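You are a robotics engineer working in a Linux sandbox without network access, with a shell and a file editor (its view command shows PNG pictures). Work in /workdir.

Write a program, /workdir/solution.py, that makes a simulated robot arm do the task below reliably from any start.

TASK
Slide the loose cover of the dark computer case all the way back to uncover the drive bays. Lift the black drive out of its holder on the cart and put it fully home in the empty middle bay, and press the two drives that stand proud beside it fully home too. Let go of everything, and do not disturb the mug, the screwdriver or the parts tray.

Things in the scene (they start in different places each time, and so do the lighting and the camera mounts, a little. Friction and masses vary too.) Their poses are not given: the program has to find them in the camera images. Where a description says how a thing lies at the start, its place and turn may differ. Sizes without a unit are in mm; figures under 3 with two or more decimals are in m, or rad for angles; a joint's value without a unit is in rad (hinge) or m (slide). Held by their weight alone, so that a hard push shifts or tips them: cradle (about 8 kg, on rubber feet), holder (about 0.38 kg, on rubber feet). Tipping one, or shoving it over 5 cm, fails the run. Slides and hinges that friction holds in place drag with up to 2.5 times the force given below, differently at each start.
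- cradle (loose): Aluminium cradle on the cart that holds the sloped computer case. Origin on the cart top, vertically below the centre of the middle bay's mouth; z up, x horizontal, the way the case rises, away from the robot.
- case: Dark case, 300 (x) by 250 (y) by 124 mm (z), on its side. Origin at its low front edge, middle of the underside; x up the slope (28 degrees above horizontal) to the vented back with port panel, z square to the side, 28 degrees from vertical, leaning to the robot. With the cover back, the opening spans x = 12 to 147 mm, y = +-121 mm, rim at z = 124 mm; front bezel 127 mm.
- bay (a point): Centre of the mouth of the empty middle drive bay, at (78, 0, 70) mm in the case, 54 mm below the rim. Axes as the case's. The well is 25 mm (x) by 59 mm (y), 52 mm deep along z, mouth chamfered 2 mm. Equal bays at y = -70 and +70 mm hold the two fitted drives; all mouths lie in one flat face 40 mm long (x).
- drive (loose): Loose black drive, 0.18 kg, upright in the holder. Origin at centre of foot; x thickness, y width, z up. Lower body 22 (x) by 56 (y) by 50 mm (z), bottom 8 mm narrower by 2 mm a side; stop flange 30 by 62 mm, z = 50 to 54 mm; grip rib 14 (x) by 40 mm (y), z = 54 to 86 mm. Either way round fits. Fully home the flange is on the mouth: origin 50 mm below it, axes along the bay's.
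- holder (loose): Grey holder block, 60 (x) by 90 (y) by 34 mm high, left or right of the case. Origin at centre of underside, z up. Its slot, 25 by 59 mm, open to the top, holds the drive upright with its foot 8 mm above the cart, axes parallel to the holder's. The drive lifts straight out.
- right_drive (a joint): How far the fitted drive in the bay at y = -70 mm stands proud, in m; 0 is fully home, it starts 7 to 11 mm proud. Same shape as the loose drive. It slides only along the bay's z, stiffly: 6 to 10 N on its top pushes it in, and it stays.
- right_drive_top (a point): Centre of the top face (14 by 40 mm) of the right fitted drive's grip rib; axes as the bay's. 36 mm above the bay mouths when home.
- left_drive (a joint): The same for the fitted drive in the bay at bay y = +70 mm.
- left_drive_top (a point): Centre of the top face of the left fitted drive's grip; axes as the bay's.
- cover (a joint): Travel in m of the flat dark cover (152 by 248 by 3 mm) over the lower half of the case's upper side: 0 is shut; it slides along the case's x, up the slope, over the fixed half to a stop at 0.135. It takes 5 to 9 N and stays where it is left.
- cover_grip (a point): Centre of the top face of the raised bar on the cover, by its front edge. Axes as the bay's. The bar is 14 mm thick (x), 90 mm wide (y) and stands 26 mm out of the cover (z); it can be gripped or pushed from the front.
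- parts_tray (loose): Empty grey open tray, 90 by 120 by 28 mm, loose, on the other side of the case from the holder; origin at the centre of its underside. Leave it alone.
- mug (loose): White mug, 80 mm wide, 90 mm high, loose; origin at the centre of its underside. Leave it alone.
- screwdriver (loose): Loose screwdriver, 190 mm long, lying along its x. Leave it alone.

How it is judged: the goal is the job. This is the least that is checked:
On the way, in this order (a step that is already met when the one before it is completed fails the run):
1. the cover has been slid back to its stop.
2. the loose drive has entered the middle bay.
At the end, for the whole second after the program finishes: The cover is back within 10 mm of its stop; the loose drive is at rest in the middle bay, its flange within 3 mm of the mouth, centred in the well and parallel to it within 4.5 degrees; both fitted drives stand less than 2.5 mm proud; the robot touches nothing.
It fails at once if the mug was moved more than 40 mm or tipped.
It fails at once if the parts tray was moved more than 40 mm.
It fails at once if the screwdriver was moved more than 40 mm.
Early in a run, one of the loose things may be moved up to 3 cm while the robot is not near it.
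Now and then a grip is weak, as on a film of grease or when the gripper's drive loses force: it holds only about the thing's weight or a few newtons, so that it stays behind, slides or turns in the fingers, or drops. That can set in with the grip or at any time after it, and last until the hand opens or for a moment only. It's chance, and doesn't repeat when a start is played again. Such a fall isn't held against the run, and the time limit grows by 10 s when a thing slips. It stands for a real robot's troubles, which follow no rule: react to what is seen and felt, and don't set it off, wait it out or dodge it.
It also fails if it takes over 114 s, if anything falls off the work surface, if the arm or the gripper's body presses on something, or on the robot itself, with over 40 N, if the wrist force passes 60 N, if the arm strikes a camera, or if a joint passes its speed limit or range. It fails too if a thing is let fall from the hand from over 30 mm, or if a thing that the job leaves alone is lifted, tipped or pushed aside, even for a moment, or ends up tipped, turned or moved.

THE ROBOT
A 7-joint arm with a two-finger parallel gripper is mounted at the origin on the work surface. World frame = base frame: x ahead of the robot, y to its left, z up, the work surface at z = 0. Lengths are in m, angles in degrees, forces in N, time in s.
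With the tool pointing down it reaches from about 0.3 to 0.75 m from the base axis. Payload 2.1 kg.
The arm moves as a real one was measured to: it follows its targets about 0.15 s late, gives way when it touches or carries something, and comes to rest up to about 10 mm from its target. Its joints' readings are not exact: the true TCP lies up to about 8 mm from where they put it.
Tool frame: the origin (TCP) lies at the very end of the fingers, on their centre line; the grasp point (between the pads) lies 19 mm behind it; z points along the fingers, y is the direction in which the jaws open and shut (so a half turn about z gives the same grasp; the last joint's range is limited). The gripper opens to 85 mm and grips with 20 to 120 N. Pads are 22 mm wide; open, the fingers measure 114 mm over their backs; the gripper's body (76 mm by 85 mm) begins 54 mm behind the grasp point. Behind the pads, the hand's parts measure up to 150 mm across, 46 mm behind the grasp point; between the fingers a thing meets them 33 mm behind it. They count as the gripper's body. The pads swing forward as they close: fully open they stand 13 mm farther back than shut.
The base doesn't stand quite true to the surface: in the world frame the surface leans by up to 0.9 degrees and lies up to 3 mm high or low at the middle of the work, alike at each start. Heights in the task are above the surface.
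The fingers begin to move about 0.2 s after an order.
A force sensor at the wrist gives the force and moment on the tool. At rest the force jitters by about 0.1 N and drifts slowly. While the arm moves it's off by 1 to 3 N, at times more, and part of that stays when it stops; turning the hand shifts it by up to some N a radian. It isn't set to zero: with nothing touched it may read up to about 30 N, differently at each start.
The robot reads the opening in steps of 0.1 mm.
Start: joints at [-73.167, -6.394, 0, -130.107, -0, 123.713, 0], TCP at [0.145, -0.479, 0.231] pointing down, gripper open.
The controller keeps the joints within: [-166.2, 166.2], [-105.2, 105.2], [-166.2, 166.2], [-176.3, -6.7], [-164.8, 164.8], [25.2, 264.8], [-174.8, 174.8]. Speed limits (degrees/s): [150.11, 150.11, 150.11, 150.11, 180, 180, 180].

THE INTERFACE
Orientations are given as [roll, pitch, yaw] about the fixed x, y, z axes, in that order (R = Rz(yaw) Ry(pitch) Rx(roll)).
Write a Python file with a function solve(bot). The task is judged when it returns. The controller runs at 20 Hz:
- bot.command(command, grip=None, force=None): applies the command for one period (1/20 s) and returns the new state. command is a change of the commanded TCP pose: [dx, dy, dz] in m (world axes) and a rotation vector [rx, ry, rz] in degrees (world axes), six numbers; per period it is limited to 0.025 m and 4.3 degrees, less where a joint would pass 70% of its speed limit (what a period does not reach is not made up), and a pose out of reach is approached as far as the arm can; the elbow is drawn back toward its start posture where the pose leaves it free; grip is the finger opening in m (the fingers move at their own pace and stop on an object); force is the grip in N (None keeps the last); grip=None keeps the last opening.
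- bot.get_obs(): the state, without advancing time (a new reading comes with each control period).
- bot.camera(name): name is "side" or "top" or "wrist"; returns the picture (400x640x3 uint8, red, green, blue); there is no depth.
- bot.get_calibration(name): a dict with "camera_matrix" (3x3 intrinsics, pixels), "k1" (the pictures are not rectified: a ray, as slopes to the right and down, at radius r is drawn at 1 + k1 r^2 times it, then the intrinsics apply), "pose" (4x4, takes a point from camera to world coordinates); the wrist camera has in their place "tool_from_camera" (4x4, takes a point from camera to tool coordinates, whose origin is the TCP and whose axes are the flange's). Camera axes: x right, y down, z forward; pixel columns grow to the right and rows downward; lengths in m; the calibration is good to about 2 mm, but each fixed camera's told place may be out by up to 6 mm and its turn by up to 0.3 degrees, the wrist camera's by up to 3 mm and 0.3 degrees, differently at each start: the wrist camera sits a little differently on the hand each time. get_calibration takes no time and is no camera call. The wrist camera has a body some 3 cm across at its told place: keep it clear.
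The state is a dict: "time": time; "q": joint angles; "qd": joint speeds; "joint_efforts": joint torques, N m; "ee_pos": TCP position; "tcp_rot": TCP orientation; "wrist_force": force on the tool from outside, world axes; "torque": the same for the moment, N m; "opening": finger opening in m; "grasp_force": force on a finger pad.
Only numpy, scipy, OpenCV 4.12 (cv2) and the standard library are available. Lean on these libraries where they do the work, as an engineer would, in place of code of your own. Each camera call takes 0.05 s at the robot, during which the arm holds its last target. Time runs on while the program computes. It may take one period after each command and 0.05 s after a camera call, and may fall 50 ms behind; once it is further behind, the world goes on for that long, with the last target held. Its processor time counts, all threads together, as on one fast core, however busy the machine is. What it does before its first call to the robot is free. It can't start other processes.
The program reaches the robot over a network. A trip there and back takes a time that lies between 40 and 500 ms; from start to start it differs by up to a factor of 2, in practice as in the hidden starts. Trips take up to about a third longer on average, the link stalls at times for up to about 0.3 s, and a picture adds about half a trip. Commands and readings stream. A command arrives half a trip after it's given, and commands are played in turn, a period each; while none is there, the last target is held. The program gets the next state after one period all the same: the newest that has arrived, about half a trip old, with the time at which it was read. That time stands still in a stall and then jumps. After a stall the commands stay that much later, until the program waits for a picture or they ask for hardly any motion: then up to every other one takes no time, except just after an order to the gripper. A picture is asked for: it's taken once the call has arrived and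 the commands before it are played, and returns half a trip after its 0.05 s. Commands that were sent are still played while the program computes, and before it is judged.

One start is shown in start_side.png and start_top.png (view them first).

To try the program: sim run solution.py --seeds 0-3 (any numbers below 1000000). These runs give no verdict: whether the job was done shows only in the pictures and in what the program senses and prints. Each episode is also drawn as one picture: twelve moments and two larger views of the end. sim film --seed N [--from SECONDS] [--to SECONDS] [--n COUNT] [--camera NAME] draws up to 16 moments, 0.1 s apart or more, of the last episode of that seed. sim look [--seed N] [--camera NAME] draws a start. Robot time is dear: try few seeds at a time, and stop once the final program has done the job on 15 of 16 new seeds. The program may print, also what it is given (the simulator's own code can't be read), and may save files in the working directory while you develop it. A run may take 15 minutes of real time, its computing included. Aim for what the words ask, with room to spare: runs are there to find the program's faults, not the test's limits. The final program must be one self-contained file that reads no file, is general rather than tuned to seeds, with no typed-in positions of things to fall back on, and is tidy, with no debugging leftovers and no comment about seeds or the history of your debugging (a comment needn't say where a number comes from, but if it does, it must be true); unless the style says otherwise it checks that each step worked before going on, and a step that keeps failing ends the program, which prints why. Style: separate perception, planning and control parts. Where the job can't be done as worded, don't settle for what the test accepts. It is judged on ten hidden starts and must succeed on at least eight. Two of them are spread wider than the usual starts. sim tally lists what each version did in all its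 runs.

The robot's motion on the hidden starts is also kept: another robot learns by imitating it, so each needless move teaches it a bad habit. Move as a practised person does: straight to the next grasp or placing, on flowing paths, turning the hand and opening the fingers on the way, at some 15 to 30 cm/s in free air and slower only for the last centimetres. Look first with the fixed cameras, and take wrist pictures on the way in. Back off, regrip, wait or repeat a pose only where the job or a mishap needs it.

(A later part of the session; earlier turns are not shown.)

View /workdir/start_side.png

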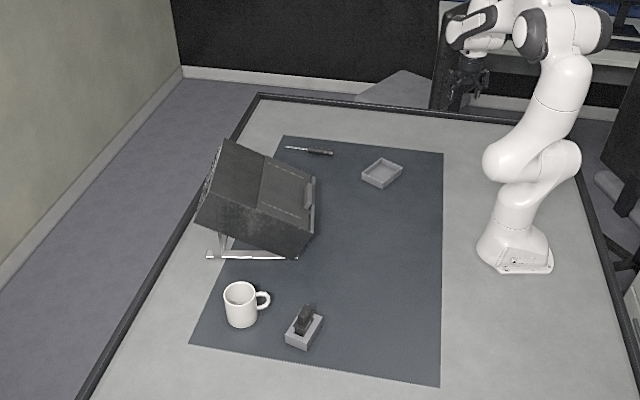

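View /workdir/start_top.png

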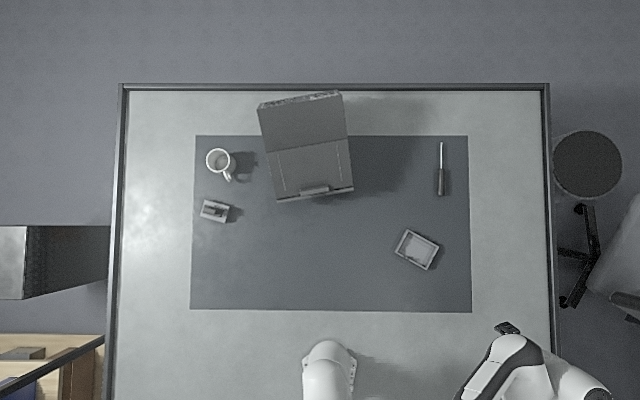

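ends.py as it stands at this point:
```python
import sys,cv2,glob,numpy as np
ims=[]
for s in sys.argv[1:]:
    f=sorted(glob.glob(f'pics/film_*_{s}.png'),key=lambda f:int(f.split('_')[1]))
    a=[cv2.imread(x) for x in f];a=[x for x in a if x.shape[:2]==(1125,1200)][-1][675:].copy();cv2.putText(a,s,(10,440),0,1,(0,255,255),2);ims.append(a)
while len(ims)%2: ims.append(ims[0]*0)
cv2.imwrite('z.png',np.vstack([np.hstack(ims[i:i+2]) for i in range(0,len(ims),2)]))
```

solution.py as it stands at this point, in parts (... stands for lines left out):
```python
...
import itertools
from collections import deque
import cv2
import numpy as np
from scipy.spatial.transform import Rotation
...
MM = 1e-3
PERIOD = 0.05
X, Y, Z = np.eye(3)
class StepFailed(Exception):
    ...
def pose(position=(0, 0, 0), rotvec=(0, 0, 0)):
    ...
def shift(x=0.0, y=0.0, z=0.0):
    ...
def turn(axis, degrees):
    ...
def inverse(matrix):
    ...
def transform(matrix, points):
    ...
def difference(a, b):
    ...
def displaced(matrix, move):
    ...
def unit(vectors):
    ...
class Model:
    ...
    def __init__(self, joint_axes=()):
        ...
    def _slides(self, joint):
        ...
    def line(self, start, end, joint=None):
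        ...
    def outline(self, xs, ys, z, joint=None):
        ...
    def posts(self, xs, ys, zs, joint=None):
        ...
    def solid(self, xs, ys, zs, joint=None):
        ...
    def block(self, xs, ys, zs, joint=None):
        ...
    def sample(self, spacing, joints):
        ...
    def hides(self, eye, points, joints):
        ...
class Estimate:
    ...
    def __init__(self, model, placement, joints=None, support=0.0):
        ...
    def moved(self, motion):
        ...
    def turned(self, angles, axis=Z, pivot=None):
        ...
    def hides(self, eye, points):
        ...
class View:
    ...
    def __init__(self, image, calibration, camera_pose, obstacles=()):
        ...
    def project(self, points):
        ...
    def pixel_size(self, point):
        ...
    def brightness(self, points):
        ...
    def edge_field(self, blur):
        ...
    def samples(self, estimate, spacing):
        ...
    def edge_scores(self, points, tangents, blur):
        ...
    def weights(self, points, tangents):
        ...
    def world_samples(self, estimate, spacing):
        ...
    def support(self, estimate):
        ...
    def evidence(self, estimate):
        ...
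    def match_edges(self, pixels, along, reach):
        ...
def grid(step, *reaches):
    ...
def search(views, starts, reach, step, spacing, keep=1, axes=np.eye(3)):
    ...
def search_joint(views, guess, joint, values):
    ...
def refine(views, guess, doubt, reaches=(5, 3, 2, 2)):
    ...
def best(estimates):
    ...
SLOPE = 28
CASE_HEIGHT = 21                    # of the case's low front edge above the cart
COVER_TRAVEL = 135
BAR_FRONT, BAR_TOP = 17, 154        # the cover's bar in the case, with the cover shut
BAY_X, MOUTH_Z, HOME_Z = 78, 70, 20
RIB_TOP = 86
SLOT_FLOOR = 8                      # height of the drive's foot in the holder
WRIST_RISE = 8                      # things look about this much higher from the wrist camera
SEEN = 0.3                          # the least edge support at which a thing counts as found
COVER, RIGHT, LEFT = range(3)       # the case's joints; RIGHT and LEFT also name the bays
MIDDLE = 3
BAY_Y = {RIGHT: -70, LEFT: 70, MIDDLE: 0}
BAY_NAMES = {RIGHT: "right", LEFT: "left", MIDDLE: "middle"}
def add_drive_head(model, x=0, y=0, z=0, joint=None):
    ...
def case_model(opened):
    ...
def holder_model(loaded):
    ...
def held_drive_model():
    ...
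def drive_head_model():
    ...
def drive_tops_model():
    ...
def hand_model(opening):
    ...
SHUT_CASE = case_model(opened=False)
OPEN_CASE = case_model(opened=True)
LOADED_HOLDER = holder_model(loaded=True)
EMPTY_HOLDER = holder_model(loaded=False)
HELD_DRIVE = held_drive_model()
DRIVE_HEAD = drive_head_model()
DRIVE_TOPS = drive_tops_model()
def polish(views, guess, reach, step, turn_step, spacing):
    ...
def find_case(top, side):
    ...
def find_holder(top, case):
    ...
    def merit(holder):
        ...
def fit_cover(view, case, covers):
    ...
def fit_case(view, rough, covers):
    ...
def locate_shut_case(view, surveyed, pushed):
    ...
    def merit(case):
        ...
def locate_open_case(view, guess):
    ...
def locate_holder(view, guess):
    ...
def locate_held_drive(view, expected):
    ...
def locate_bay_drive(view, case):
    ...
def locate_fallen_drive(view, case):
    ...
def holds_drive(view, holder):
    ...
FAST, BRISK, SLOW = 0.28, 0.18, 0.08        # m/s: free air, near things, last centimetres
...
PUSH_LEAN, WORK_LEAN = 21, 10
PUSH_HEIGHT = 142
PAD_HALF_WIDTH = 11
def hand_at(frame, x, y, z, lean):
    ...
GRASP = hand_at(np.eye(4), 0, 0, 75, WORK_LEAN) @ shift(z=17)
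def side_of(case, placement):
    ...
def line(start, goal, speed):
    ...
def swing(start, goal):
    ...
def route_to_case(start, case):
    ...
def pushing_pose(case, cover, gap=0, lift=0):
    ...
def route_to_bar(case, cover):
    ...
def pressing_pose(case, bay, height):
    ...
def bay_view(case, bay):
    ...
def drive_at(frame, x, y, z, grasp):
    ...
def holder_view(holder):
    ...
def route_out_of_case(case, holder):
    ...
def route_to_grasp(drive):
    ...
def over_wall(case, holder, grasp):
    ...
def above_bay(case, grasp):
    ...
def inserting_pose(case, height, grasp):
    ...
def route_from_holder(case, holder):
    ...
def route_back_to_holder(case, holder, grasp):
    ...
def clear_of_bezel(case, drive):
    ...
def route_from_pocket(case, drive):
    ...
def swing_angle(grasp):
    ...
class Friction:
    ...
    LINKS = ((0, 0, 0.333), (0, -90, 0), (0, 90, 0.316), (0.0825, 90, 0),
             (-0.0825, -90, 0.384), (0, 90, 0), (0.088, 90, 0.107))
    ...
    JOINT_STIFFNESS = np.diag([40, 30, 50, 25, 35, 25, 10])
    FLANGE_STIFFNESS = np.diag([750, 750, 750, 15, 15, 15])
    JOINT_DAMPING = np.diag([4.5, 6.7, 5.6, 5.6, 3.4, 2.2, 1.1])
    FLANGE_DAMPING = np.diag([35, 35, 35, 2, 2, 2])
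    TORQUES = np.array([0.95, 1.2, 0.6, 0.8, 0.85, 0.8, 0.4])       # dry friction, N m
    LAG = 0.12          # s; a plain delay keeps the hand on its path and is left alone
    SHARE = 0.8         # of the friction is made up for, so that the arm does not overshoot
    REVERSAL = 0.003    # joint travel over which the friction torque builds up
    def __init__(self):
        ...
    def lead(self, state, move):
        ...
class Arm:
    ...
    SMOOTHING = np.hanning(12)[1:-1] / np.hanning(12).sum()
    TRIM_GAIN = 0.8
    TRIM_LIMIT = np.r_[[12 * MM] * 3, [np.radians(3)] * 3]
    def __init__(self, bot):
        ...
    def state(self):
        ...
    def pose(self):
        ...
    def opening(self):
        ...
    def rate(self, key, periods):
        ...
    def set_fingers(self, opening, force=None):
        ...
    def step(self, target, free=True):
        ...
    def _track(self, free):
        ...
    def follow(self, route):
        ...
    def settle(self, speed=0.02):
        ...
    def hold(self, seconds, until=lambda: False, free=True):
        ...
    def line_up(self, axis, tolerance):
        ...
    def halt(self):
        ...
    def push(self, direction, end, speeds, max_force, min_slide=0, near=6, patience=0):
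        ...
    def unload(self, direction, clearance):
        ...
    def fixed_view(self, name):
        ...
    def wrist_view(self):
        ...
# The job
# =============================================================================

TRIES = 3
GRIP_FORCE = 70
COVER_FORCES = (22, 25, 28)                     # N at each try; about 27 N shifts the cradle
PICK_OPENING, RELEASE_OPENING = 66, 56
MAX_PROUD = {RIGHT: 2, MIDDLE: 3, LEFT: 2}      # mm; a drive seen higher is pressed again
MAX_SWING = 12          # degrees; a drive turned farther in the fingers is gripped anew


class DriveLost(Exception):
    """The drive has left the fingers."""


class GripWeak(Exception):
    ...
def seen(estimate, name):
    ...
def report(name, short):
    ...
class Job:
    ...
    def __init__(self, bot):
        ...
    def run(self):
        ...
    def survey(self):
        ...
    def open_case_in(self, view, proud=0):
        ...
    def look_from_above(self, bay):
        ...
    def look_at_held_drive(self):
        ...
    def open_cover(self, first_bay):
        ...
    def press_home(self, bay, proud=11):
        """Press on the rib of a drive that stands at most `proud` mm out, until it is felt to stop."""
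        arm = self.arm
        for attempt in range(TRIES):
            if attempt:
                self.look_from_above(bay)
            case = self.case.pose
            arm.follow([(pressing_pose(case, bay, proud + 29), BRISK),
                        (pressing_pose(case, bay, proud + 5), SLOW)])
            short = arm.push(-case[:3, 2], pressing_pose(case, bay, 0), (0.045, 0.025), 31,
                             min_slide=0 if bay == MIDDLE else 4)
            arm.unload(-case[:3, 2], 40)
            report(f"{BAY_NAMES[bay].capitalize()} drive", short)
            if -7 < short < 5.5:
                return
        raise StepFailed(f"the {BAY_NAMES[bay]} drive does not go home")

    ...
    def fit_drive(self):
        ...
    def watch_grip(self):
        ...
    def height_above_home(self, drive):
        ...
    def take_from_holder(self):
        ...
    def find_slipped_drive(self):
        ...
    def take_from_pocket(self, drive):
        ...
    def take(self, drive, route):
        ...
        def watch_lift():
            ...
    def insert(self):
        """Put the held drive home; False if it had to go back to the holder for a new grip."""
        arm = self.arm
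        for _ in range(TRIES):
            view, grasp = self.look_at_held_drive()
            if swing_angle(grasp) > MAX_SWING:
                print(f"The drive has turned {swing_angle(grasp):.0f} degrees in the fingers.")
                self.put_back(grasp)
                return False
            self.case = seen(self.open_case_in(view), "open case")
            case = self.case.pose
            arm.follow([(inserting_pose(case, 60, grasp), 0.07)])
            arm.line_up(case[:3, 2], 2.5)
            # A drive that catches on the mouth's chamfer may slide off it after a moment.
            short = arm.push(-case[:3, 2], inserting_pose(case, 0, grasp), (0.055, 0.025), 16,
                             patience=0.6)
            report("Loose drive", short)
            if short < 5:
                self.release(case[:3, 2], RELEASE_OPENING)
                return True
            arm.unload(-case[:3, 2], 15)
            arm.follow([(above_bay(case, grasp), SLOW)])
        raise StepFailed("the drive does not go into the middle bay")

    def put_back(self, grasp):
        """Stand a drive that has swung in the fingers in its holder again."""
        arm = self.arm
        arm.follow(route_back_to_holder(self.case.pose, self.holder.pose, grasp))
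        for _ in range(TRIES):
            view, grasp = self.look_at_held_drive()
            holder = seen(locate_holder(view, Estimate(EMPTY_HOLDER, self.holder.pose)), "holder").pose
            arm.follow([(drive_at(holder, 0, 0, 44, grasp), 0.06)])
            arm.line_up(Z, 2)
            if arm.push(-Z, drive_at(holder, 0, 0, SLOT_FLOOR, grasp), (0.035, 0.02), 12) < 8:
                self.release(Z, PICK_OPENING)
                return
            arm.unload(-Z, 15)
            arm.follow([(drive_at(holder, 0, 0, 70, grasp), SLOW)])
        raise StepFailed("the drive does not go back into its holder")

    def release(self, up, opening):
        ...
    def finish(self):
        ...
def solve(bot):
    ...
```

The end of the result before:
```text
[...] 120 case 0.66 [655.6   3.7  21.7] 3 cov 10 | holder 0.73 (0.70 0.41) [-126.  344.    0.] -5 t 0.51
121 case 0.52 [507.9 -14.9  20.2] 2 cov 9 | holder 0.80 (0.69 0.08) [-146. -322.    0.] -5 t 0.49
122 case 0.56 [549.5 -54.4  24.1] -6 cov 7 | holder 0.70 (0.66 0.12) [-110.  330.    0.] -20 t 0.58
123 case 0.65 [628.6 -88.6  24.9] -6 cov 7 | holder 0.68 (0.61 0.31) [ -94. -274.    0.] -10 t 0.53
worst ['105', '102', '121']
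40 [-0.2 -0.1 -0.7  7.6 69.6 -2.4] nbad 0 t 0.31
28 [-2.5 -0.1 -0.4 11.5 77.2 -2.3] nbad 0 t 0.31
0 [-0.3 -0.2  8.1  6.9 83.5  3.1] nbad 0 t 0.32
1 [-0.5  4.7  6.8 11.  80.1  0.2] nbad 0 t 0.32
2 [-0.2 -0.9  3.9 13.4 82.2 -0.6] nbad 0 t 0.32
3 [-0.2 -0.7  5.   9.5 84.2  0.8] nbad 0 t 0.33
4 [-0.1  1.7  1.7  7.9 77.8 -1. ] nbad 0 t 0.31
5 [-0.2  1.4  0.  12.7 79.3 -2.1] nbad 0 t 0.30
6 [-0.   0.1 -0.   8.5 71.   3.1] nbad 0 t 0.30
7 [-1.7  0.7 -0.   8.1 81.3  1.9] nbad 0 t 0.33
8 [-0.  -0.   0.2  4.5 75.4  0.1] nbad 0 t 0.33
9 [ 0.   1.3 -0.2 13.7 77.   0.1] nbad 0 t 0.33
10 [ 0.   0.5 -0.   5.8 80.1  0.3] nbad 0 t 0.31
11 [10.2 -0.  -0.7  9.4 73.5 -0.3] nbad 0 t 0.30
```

```bash
cd /workdir; cp S.py solution.py; awk 'length>104{print FILENAME": "FNR": "length}' solution.py; md5sum solution.py; sed -i 's/a=\[x for x in a if x.shape\[:2\]==(1125,1200)\]\[-1\]\[675:\]/a=a[-1][-450:]/' ends.py; sim run solution.py --seeds 52-57 | grep -v drawn; rm z.png; python3 ends.py 52 53 54 55 56 57
```

View /workdir/z.png

```text
7c1a2aa8ea4f6703a8524da6f7b43b04  solution.py
seed 52: ran (33.22 s, 1.11 s of it while the program computed)
  peaks (forces smoothed over 0.04 s; joint_speed as a share of its limit): {'wrist_N': 29.4, 'joint_speed': 0.33}
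  printed:
    Cover: stop felt -19.9 mm short of its end.
    Left drive: stop felt +1.4 mm short of its end.
    Right drive: stop felt +0.9 mm short of its end.
    Loose drive: stop felt -3.6 mm short of its end.
    Seen at the end: cover at 136 mm; drives -0.7, -1.7, +0.0 mm from home.
    Done: the cover is back and all three drives are home.
seed 53: ran (33.02 s, 1.23 s of it while the program computed)
  peaks (forces smoothed over 0.04 s; joint_speed as a share of its limit): {'wrist_N': 26.02, 'joint_speed': 0.33}
  printed:
    Cover: stop felt -2.2 mm short of its end.
    Right drive: stop felt -0.0 mm short of its end.
    Left drive: stop felt +2.4 mm short of its end.
    Loose drive: stop felt +1.8 mm short of its end.
    Seen at the end: cover at 135 mm; drives -0.2, -1.2, +0.0 mm from home.
    Done: the cover is back and all three drives are home.
seed 54: ran (31.29 s, 1.06 s of it while the program computed)
  peaks (forces smoothed over 0.04 s; joint_speed as a share of its limit): {'wrist_N': 25.1, 'joint_speed': 0.27}
  printed:
    Cover: stop felt -4.7 mm short of its end.
    Right drive: stop felt +1.7 mm short of its end.
    Left drive: stop felt +4.4 mm short of its end.
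    Loose drive: stop felt -1.0 mm short of its end.
    Seen at the end: cover at 135 mm; drives -1.1, -2.9, -0.4 mm from home.
    Done: the cover is back and all three drives are home.
seed 55: ran (35.13 s, 1.09 s of it while the program computed)
  peaks (forces smoothed over 0.04 s; joint_speed as a share of its limit): {'wrist_N': 32.55, 'joint_speed': 0.32}
  printed:
    Cover: stop felt -3.6 mm short of its end.
    Right drive: stop felt -3.6 mm short of its end.
    Left drive: stop felt -2.3 mm short of its end.
    Loose drive: stop felt -1.1 mm short of its end.
    Seen at the end: cover at 138 mm; drives -0.9, -0.5, -0.8 mm from home.
    Done: the cover is back and all three drives are home.
seed 56: ran (33.87 s, 0.97 s of it while the program computed)
  peaks (forces smoothed over 0.04 s; joint_speed as a share of its limit): {'wrist_N': 28.18, 'joint_speed': 0.28}
  printed:
    Cover: stop felt -4.7 mm short of its end.
    Left drive: stop felt +0.0 mm short of its end.
    Right drive: stop felt -0.4 mm short of its end.
    Loose drive: stop felt +0.7 mm short of its end.
    Seen at the end: cover at 135 mm; drives -1.2, -2.0, -1.2 mm from home.
    Done: the cover is back and all three drives are home.
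seed 57: ran (32.07 s, 1.2 s of it while the program computed)
  peaks (forces smoothed over 0.04 s; joint_speed as a share of its limit): {'wrist_N': 27.91, 'joint_speed': 0.35}
  printed:
    Cover: stop felt -3.6 mm short of its end.
    Right drive: stop felt -2.7 mm short of its end.
    Left drive: stop felt +0.4 mm short of its end.
    Loose drive: stop felt +1.1 mm short of its end.
    Seen at the end: cover at 137 mm; drives -1.0, -1.2, -1.5 mm from home.
    Done: the cover is back and all three drives are home.
6 run
```

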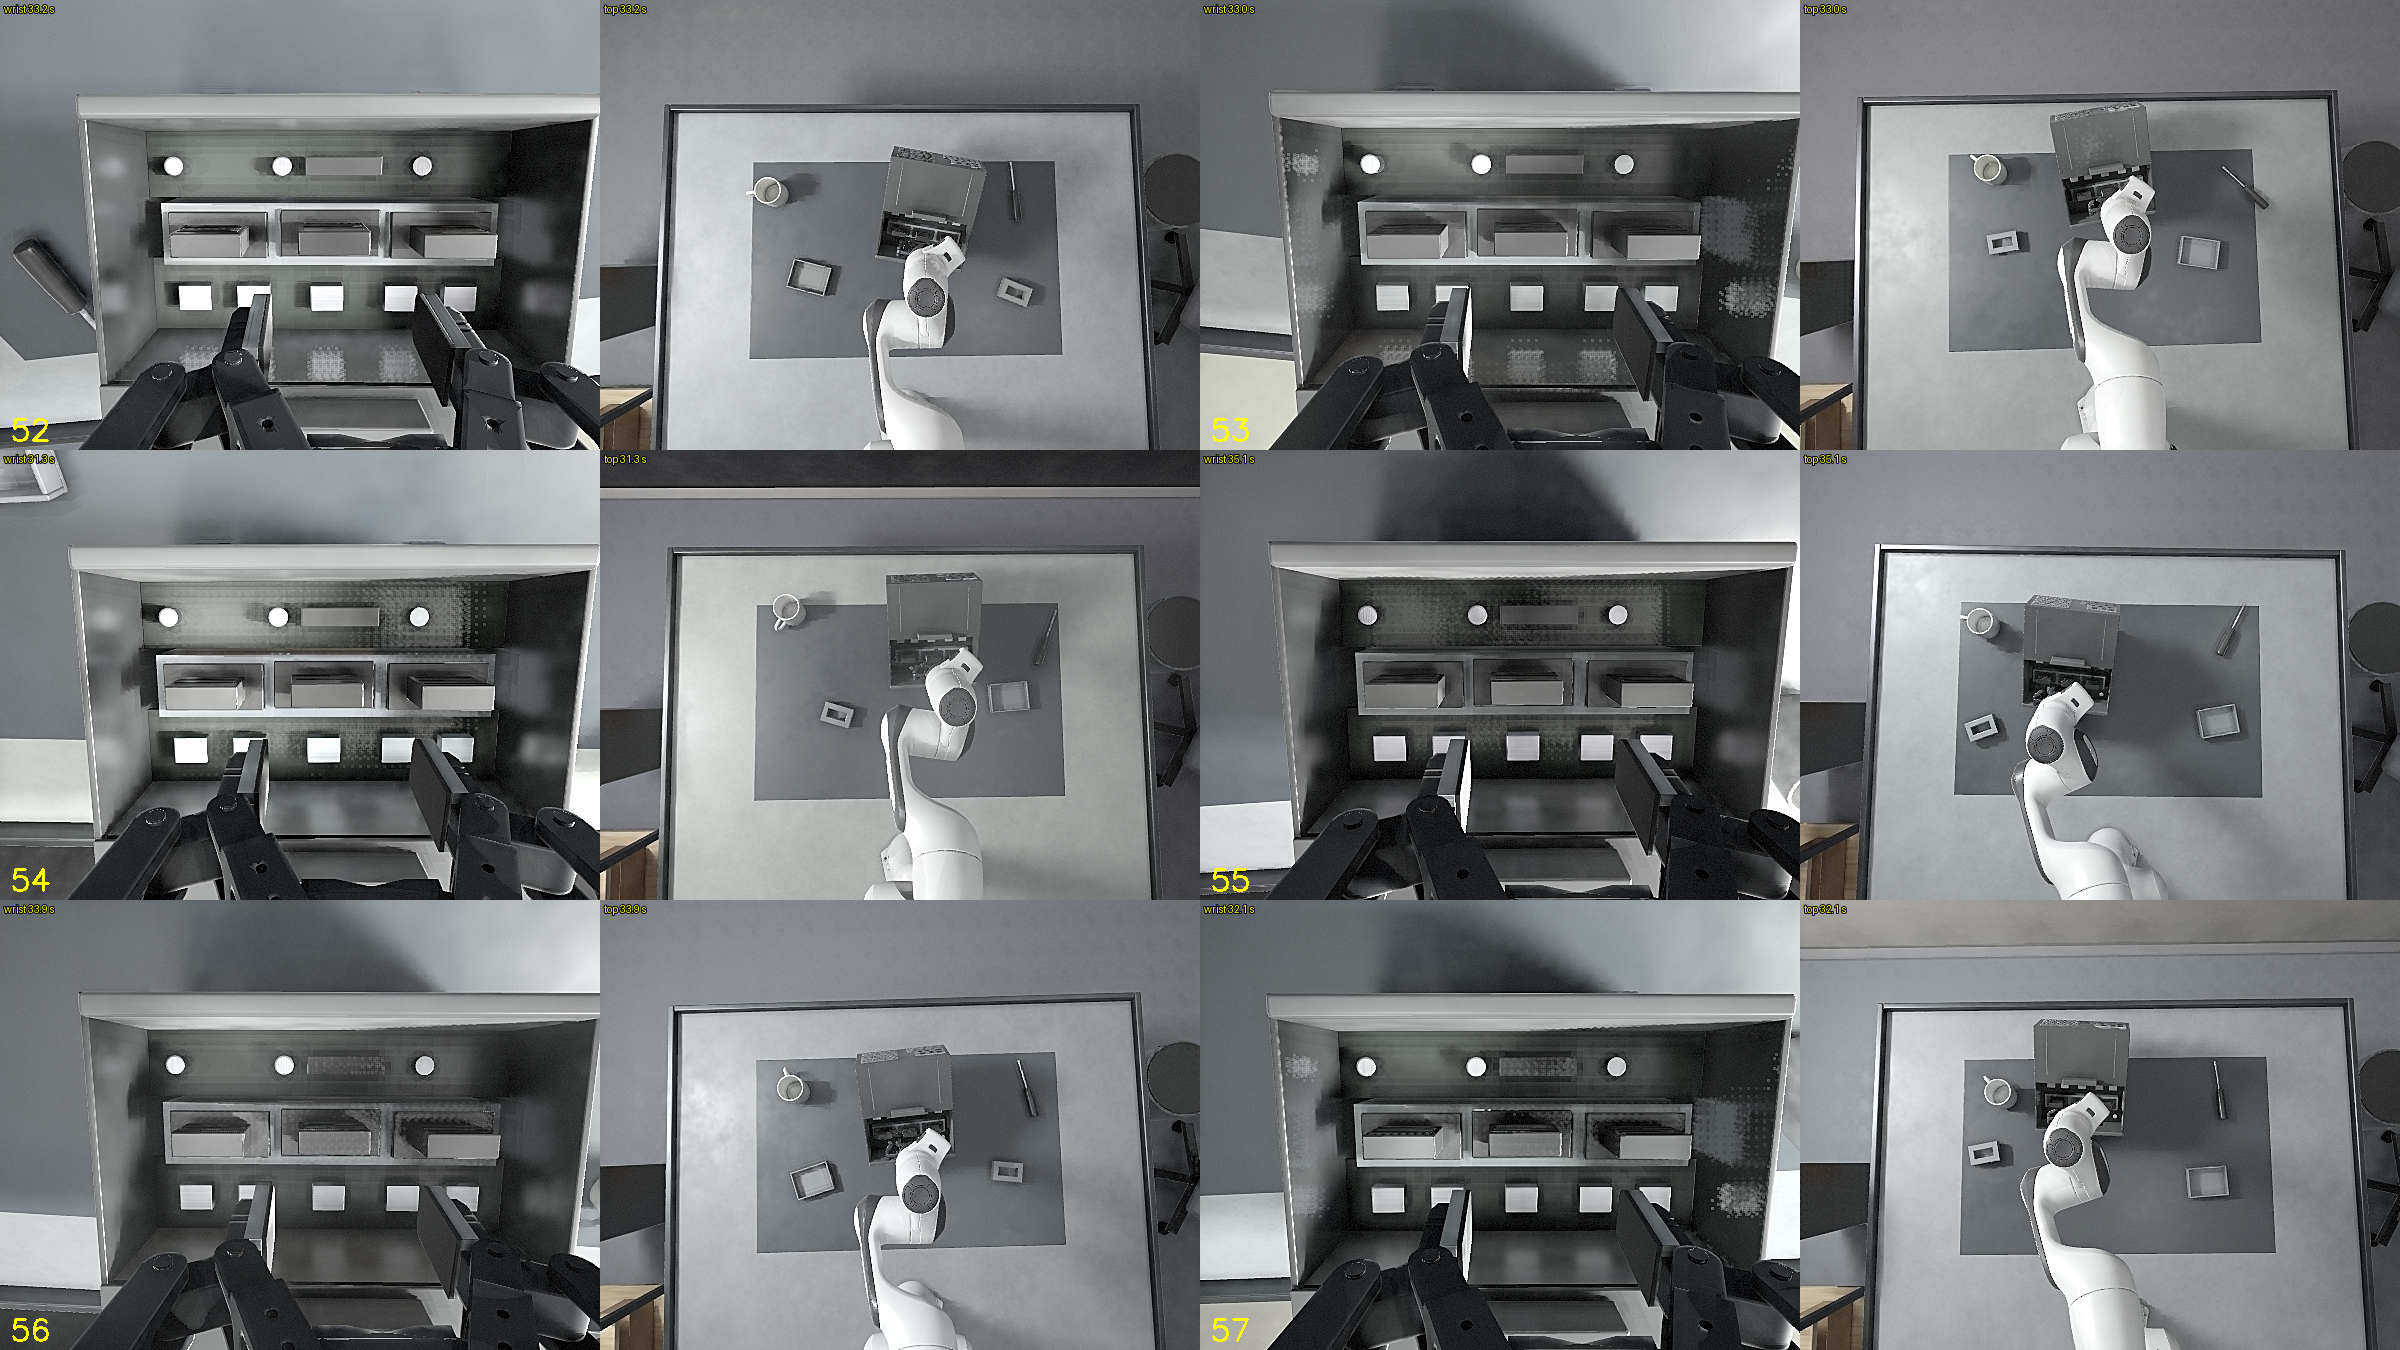

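```bash
cd /workdir; sim run solution.py --seeds 58-62 | grep -v drawn; rm z.png; python3 ends.py 58 59 60 61 62
```

View /workdir/z.png

```text
seed 58: ran (32.82 s, 1.17 s of it while the program computed)
  peaks (forces smoothed over 0.04 s; joint_speed as a share of its limit): {'wrist_N': 27.62, 'joint_speed': 0.37}
  printed:
    Cover: stop felt -2.4 mm short of its end.
    Right drive: stop felt -1.7 mm short of its end.
    Left drive: stop felt -0.0 mm short of its end.
    Loose drive: stop felt +0.4 mm short of its end.
    Seen at the end: cover at 137 mm; drives -0.9, -3.3, -0.7 mm from home.
    Done: the cover is back and all three drives are home.
seed 59: ran (32.04 s, 1.15 s of it while the program computed)
  peaks (forces smoothed over 0.04 s; joint_speed as a share of its limit): {'wrist_N': 28.6, 'joint_speed': 0.35}
  printed:
    Cover: stop felt -1.5 mm short of its end.
    Right drive: stop felt +3.3 mm short of its end.
    Left drive: stop felt +4.7 mm short of its end.
    Loose drive: stop felt +2.2 mm short of its end.
    Seen at the end: cover at 136 mm; drives -1.0, +0.3, -1.2 mm from home.
    Done: the cover is back and all three drives are home.
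seed 60: ran (32.82 s, 1.23 s of it while the program computed)
  peaks (forces smoothed over 0.04 s; joint_speed as a share of its limit): {'wrist_N': 28.73, 'joint_speed': 0.36}
  printed:
    Cover: stop felt -23.2 mm short of its end.
    Left drive: stop felt -0.6 mm short of its end.
    Right drive: stop felt -1.1 mm short of its end.
    Loose drive: stop felt +4.6 mm short of its end.
    Seen at the end: cover at 134 mm; drives -1.5, -0.9, -1.1 mm from home.
    Done: the cover is back and all three drives are home.
seed 61: ran (30.45 s, 1.2 s of it while the program computed)
  peaks (forces smoothed over 0.04 s; joint_speed as a share of its limit): {'wrist_N': 30.65, 'joint_speed': 0.32}
  printed:
    Cover: stop felt +0.5 mm short of its end.
    Right drive: stop felt +0.8 mm short of its end.
    Left drive: stop felt +3.0 mm short of its end.
    Loose drive: stop felt +0.5 mm short of its end.
    Seen at the end: cover at 136 mm; drives -1.0, -1.8, -1.1 mm from home.
    Done: the cover is back and all three drives are home.
seed 62: ran (34.48 s, 0.92 s of it while the program computed)
  peaks (forces smoothed over 0.04 s; joint_speed as a share of its limit): {'wrist_N': 31.12, 'joint_speed': 0.3}
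  printed:
    Cover: stop felt -1.5 mm short of its end.
    Right drive: stop felt -1.5 mm short of its end.
    Left drive: stop felt +0.8 mm short of its end.
    The grip is weak; gripping again.
    Loose drive: stop felt -3.2 mm short of its end.
    Seen at the end: cover at 136 mm; drives -1.0, -2.6, -1.0 mm from home.
    Done: the cover is back and all three drives are home.
5 run
```

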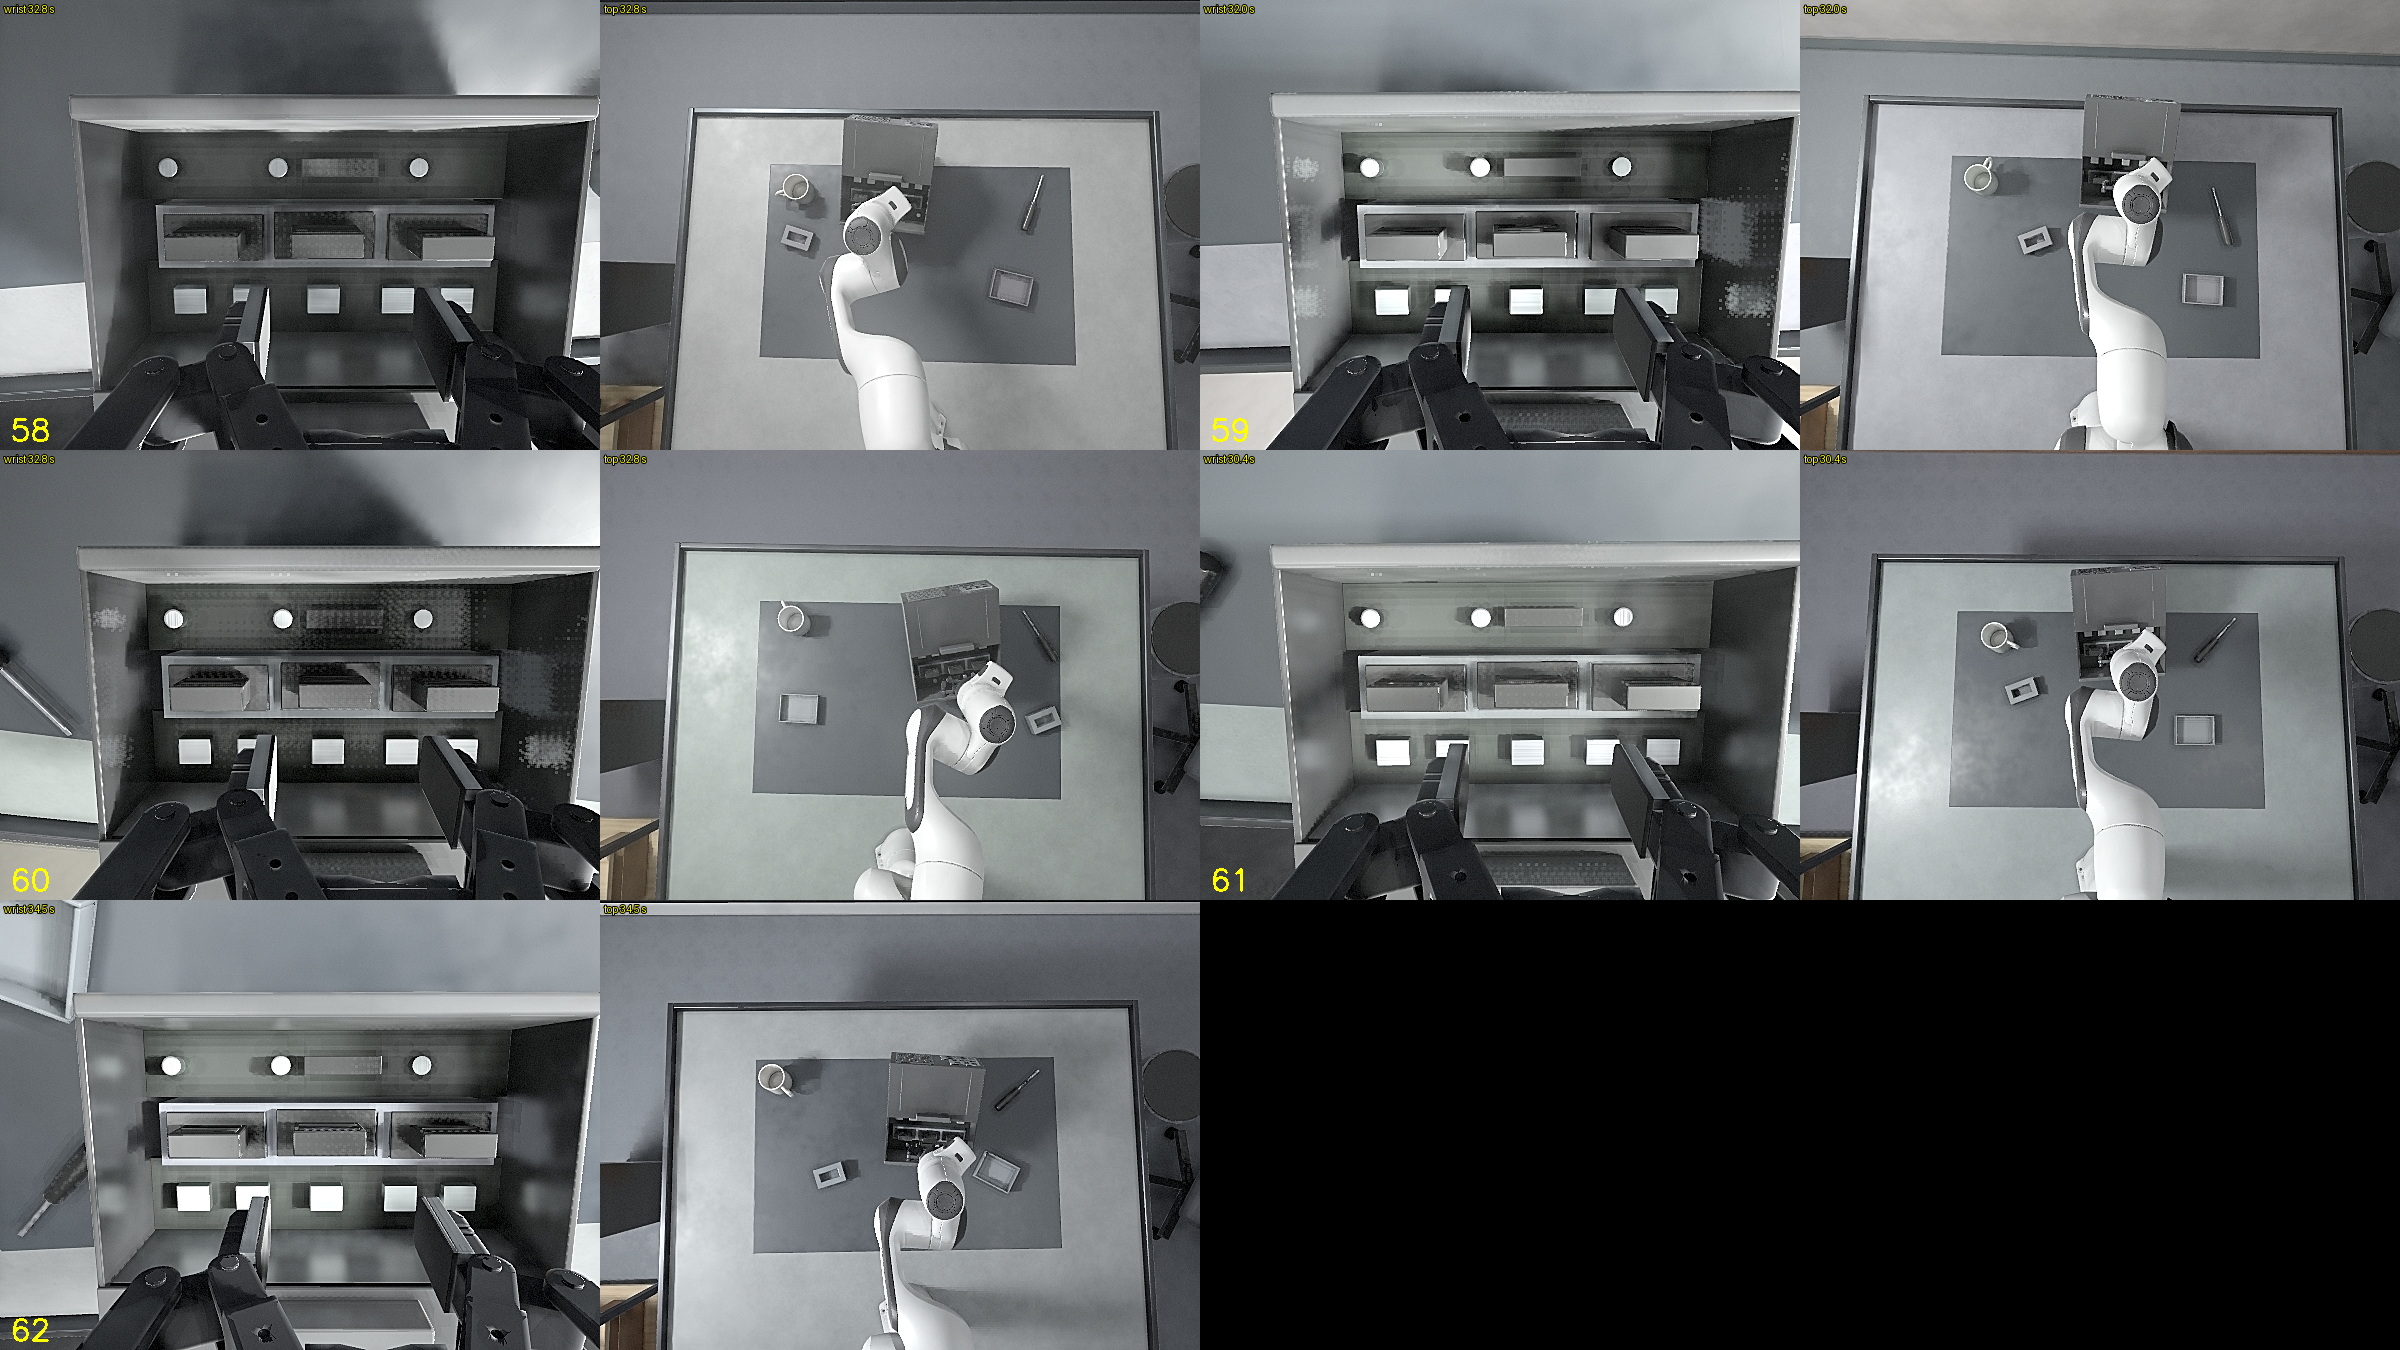

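```bash
cd /workdir; sim film --seed 60 --from 3.2 --to 10.7 --n 16 --camera wrist | awk '{print $2}' | xargs -I{} cp {} z2.png; python3 - <<'E'
def sub(f,a,b,n=1):
    s=open(f).read(); assert s.count(a)==n,(f,a,s.count(a)); open(f,'w').write(s.replace(a,b))
t='p_task.py'
sub(t,"if -7 < short < 5.5:","if abs(short) < FELT_HOME:")
sub(t,"            if short < 5:\n","            if short < FELT_HOME:\n")
sub(t,"(0.035, 0.02), 12) < 8:","(0.035, 0.02), 12) < FELT_HOME:")
sub(t,"MAX_PROUD = {","FELT_HOME = 9                                   # mm by which a felt stop may differ from the seen one\nMAX_PROUD = {")
sub(t,"MAX_SWING = 12          #","MAX_SWING = 12                                  #")
sub(t,"# degrees; a drive turned farther in the fingers is gripped anew","# degrees; a drive turned farther is gripped anew")
sub('p_ctl.py',"else -30)","else -40)")
E
cat p_head.py p_per.py p_mod.py p_plan.py p_ctl.py p_task.py > solution.py; cp solution.py S.py; awk 'length>104{print FILENAME": "FNR": "length}' solution.py; md5sum solution.py; sim run solution.py --seeds 40,48,102,120 | grep -v drawn; rm z.png; python3 ends.py 40 48 102 120
```

View /workdir/z.png

View /workdir/z2.png

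```text
f1eeb37f5c6e1228fb48bd6fa356372a  solution.py
seed 40: ran (33.33 s, 1.07 s of it while the program computed)
  peaks (forces smoothed over 0.04 s; joint_speed as a share of its limit): {'wrist_N': 31.34, 'joint_speed': 0.3}
  printed:
    Cover: stop felt -1.1 mm short of its end.
    Right drive: stop felt +1.5 mm short of its end.
    Left drive: stop felt +2.8 mm short of its end.
    Loose drive: stop felt -4.2 mm short of its end.
    Seen at the end: cover at 136 mm; drives -0.9, -2.5, -0.9 mm from home.
    Done: the cover is back and all three drives are home.
seed 48: ran (32.86 s, 1.05 s of it while the program computed)
  peaks (forces smoothed over 0.04 s; joint_speed as a share of its limit): {'wrist_N': 28.35, 'joint_speed': 0.43}
  printed:
    Cover: stop felt -4.1 mm short of its end.
    Right drive: stop felt -0.1 mm short of its end.
    Left drive: stop felt +2.5 mm short of its end.
    Loose drive: stop felt -0.6 mm short of its end.
    Seen at the end: cover at 134 mm; drives -0.7, -3.0, -1.2 mm from home.
    Done: the cover is back and all three drives are home.
seed 102: ran (31.87 s, 1.07 s of it while the program computed)
  peaks (forces smoothed over 0.04 s; joint_speed as a share of its limit): {'wrist_N': 38.9, 'joint_speed': 0.45}
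  printed:
    Cover: stop felt -4.1 mm short of its end.
    Left drive: stop felt +1.7 mm short of its end.
    Right drive: stop felt +0.9 mm short of its end.
    Loose drive: stop felt -1.4 mm short of its end.
    Seen at the end: cover at 138 mm; drives -1.2, -3.7, -0.3 mm from home.
    Done: the cover is back and all three drives are home.
seed 120: ran (31.56 s, 1.02 s of it while the program computed)
  peaks (forces smoothed over 0.04 s; joint_speed as a share of its limit): {'wrist_N': 27.44, 'joint_speed': 0.33}
  printed:
    Cover: stop felt -1.4 mm short of its end.
    Right drive: stop felt -0.9 mm short of its end.
    Left drive: stop felt +2.5 mm short of its end.
    Loose drive: stop felt +0.8 mm short of its end.
    Seen at the end: cover at 135 mm; drives -0.4, -3.2, +0.0 mm from home.
    Done: the cover is back and all three drives are home.
4 run
```

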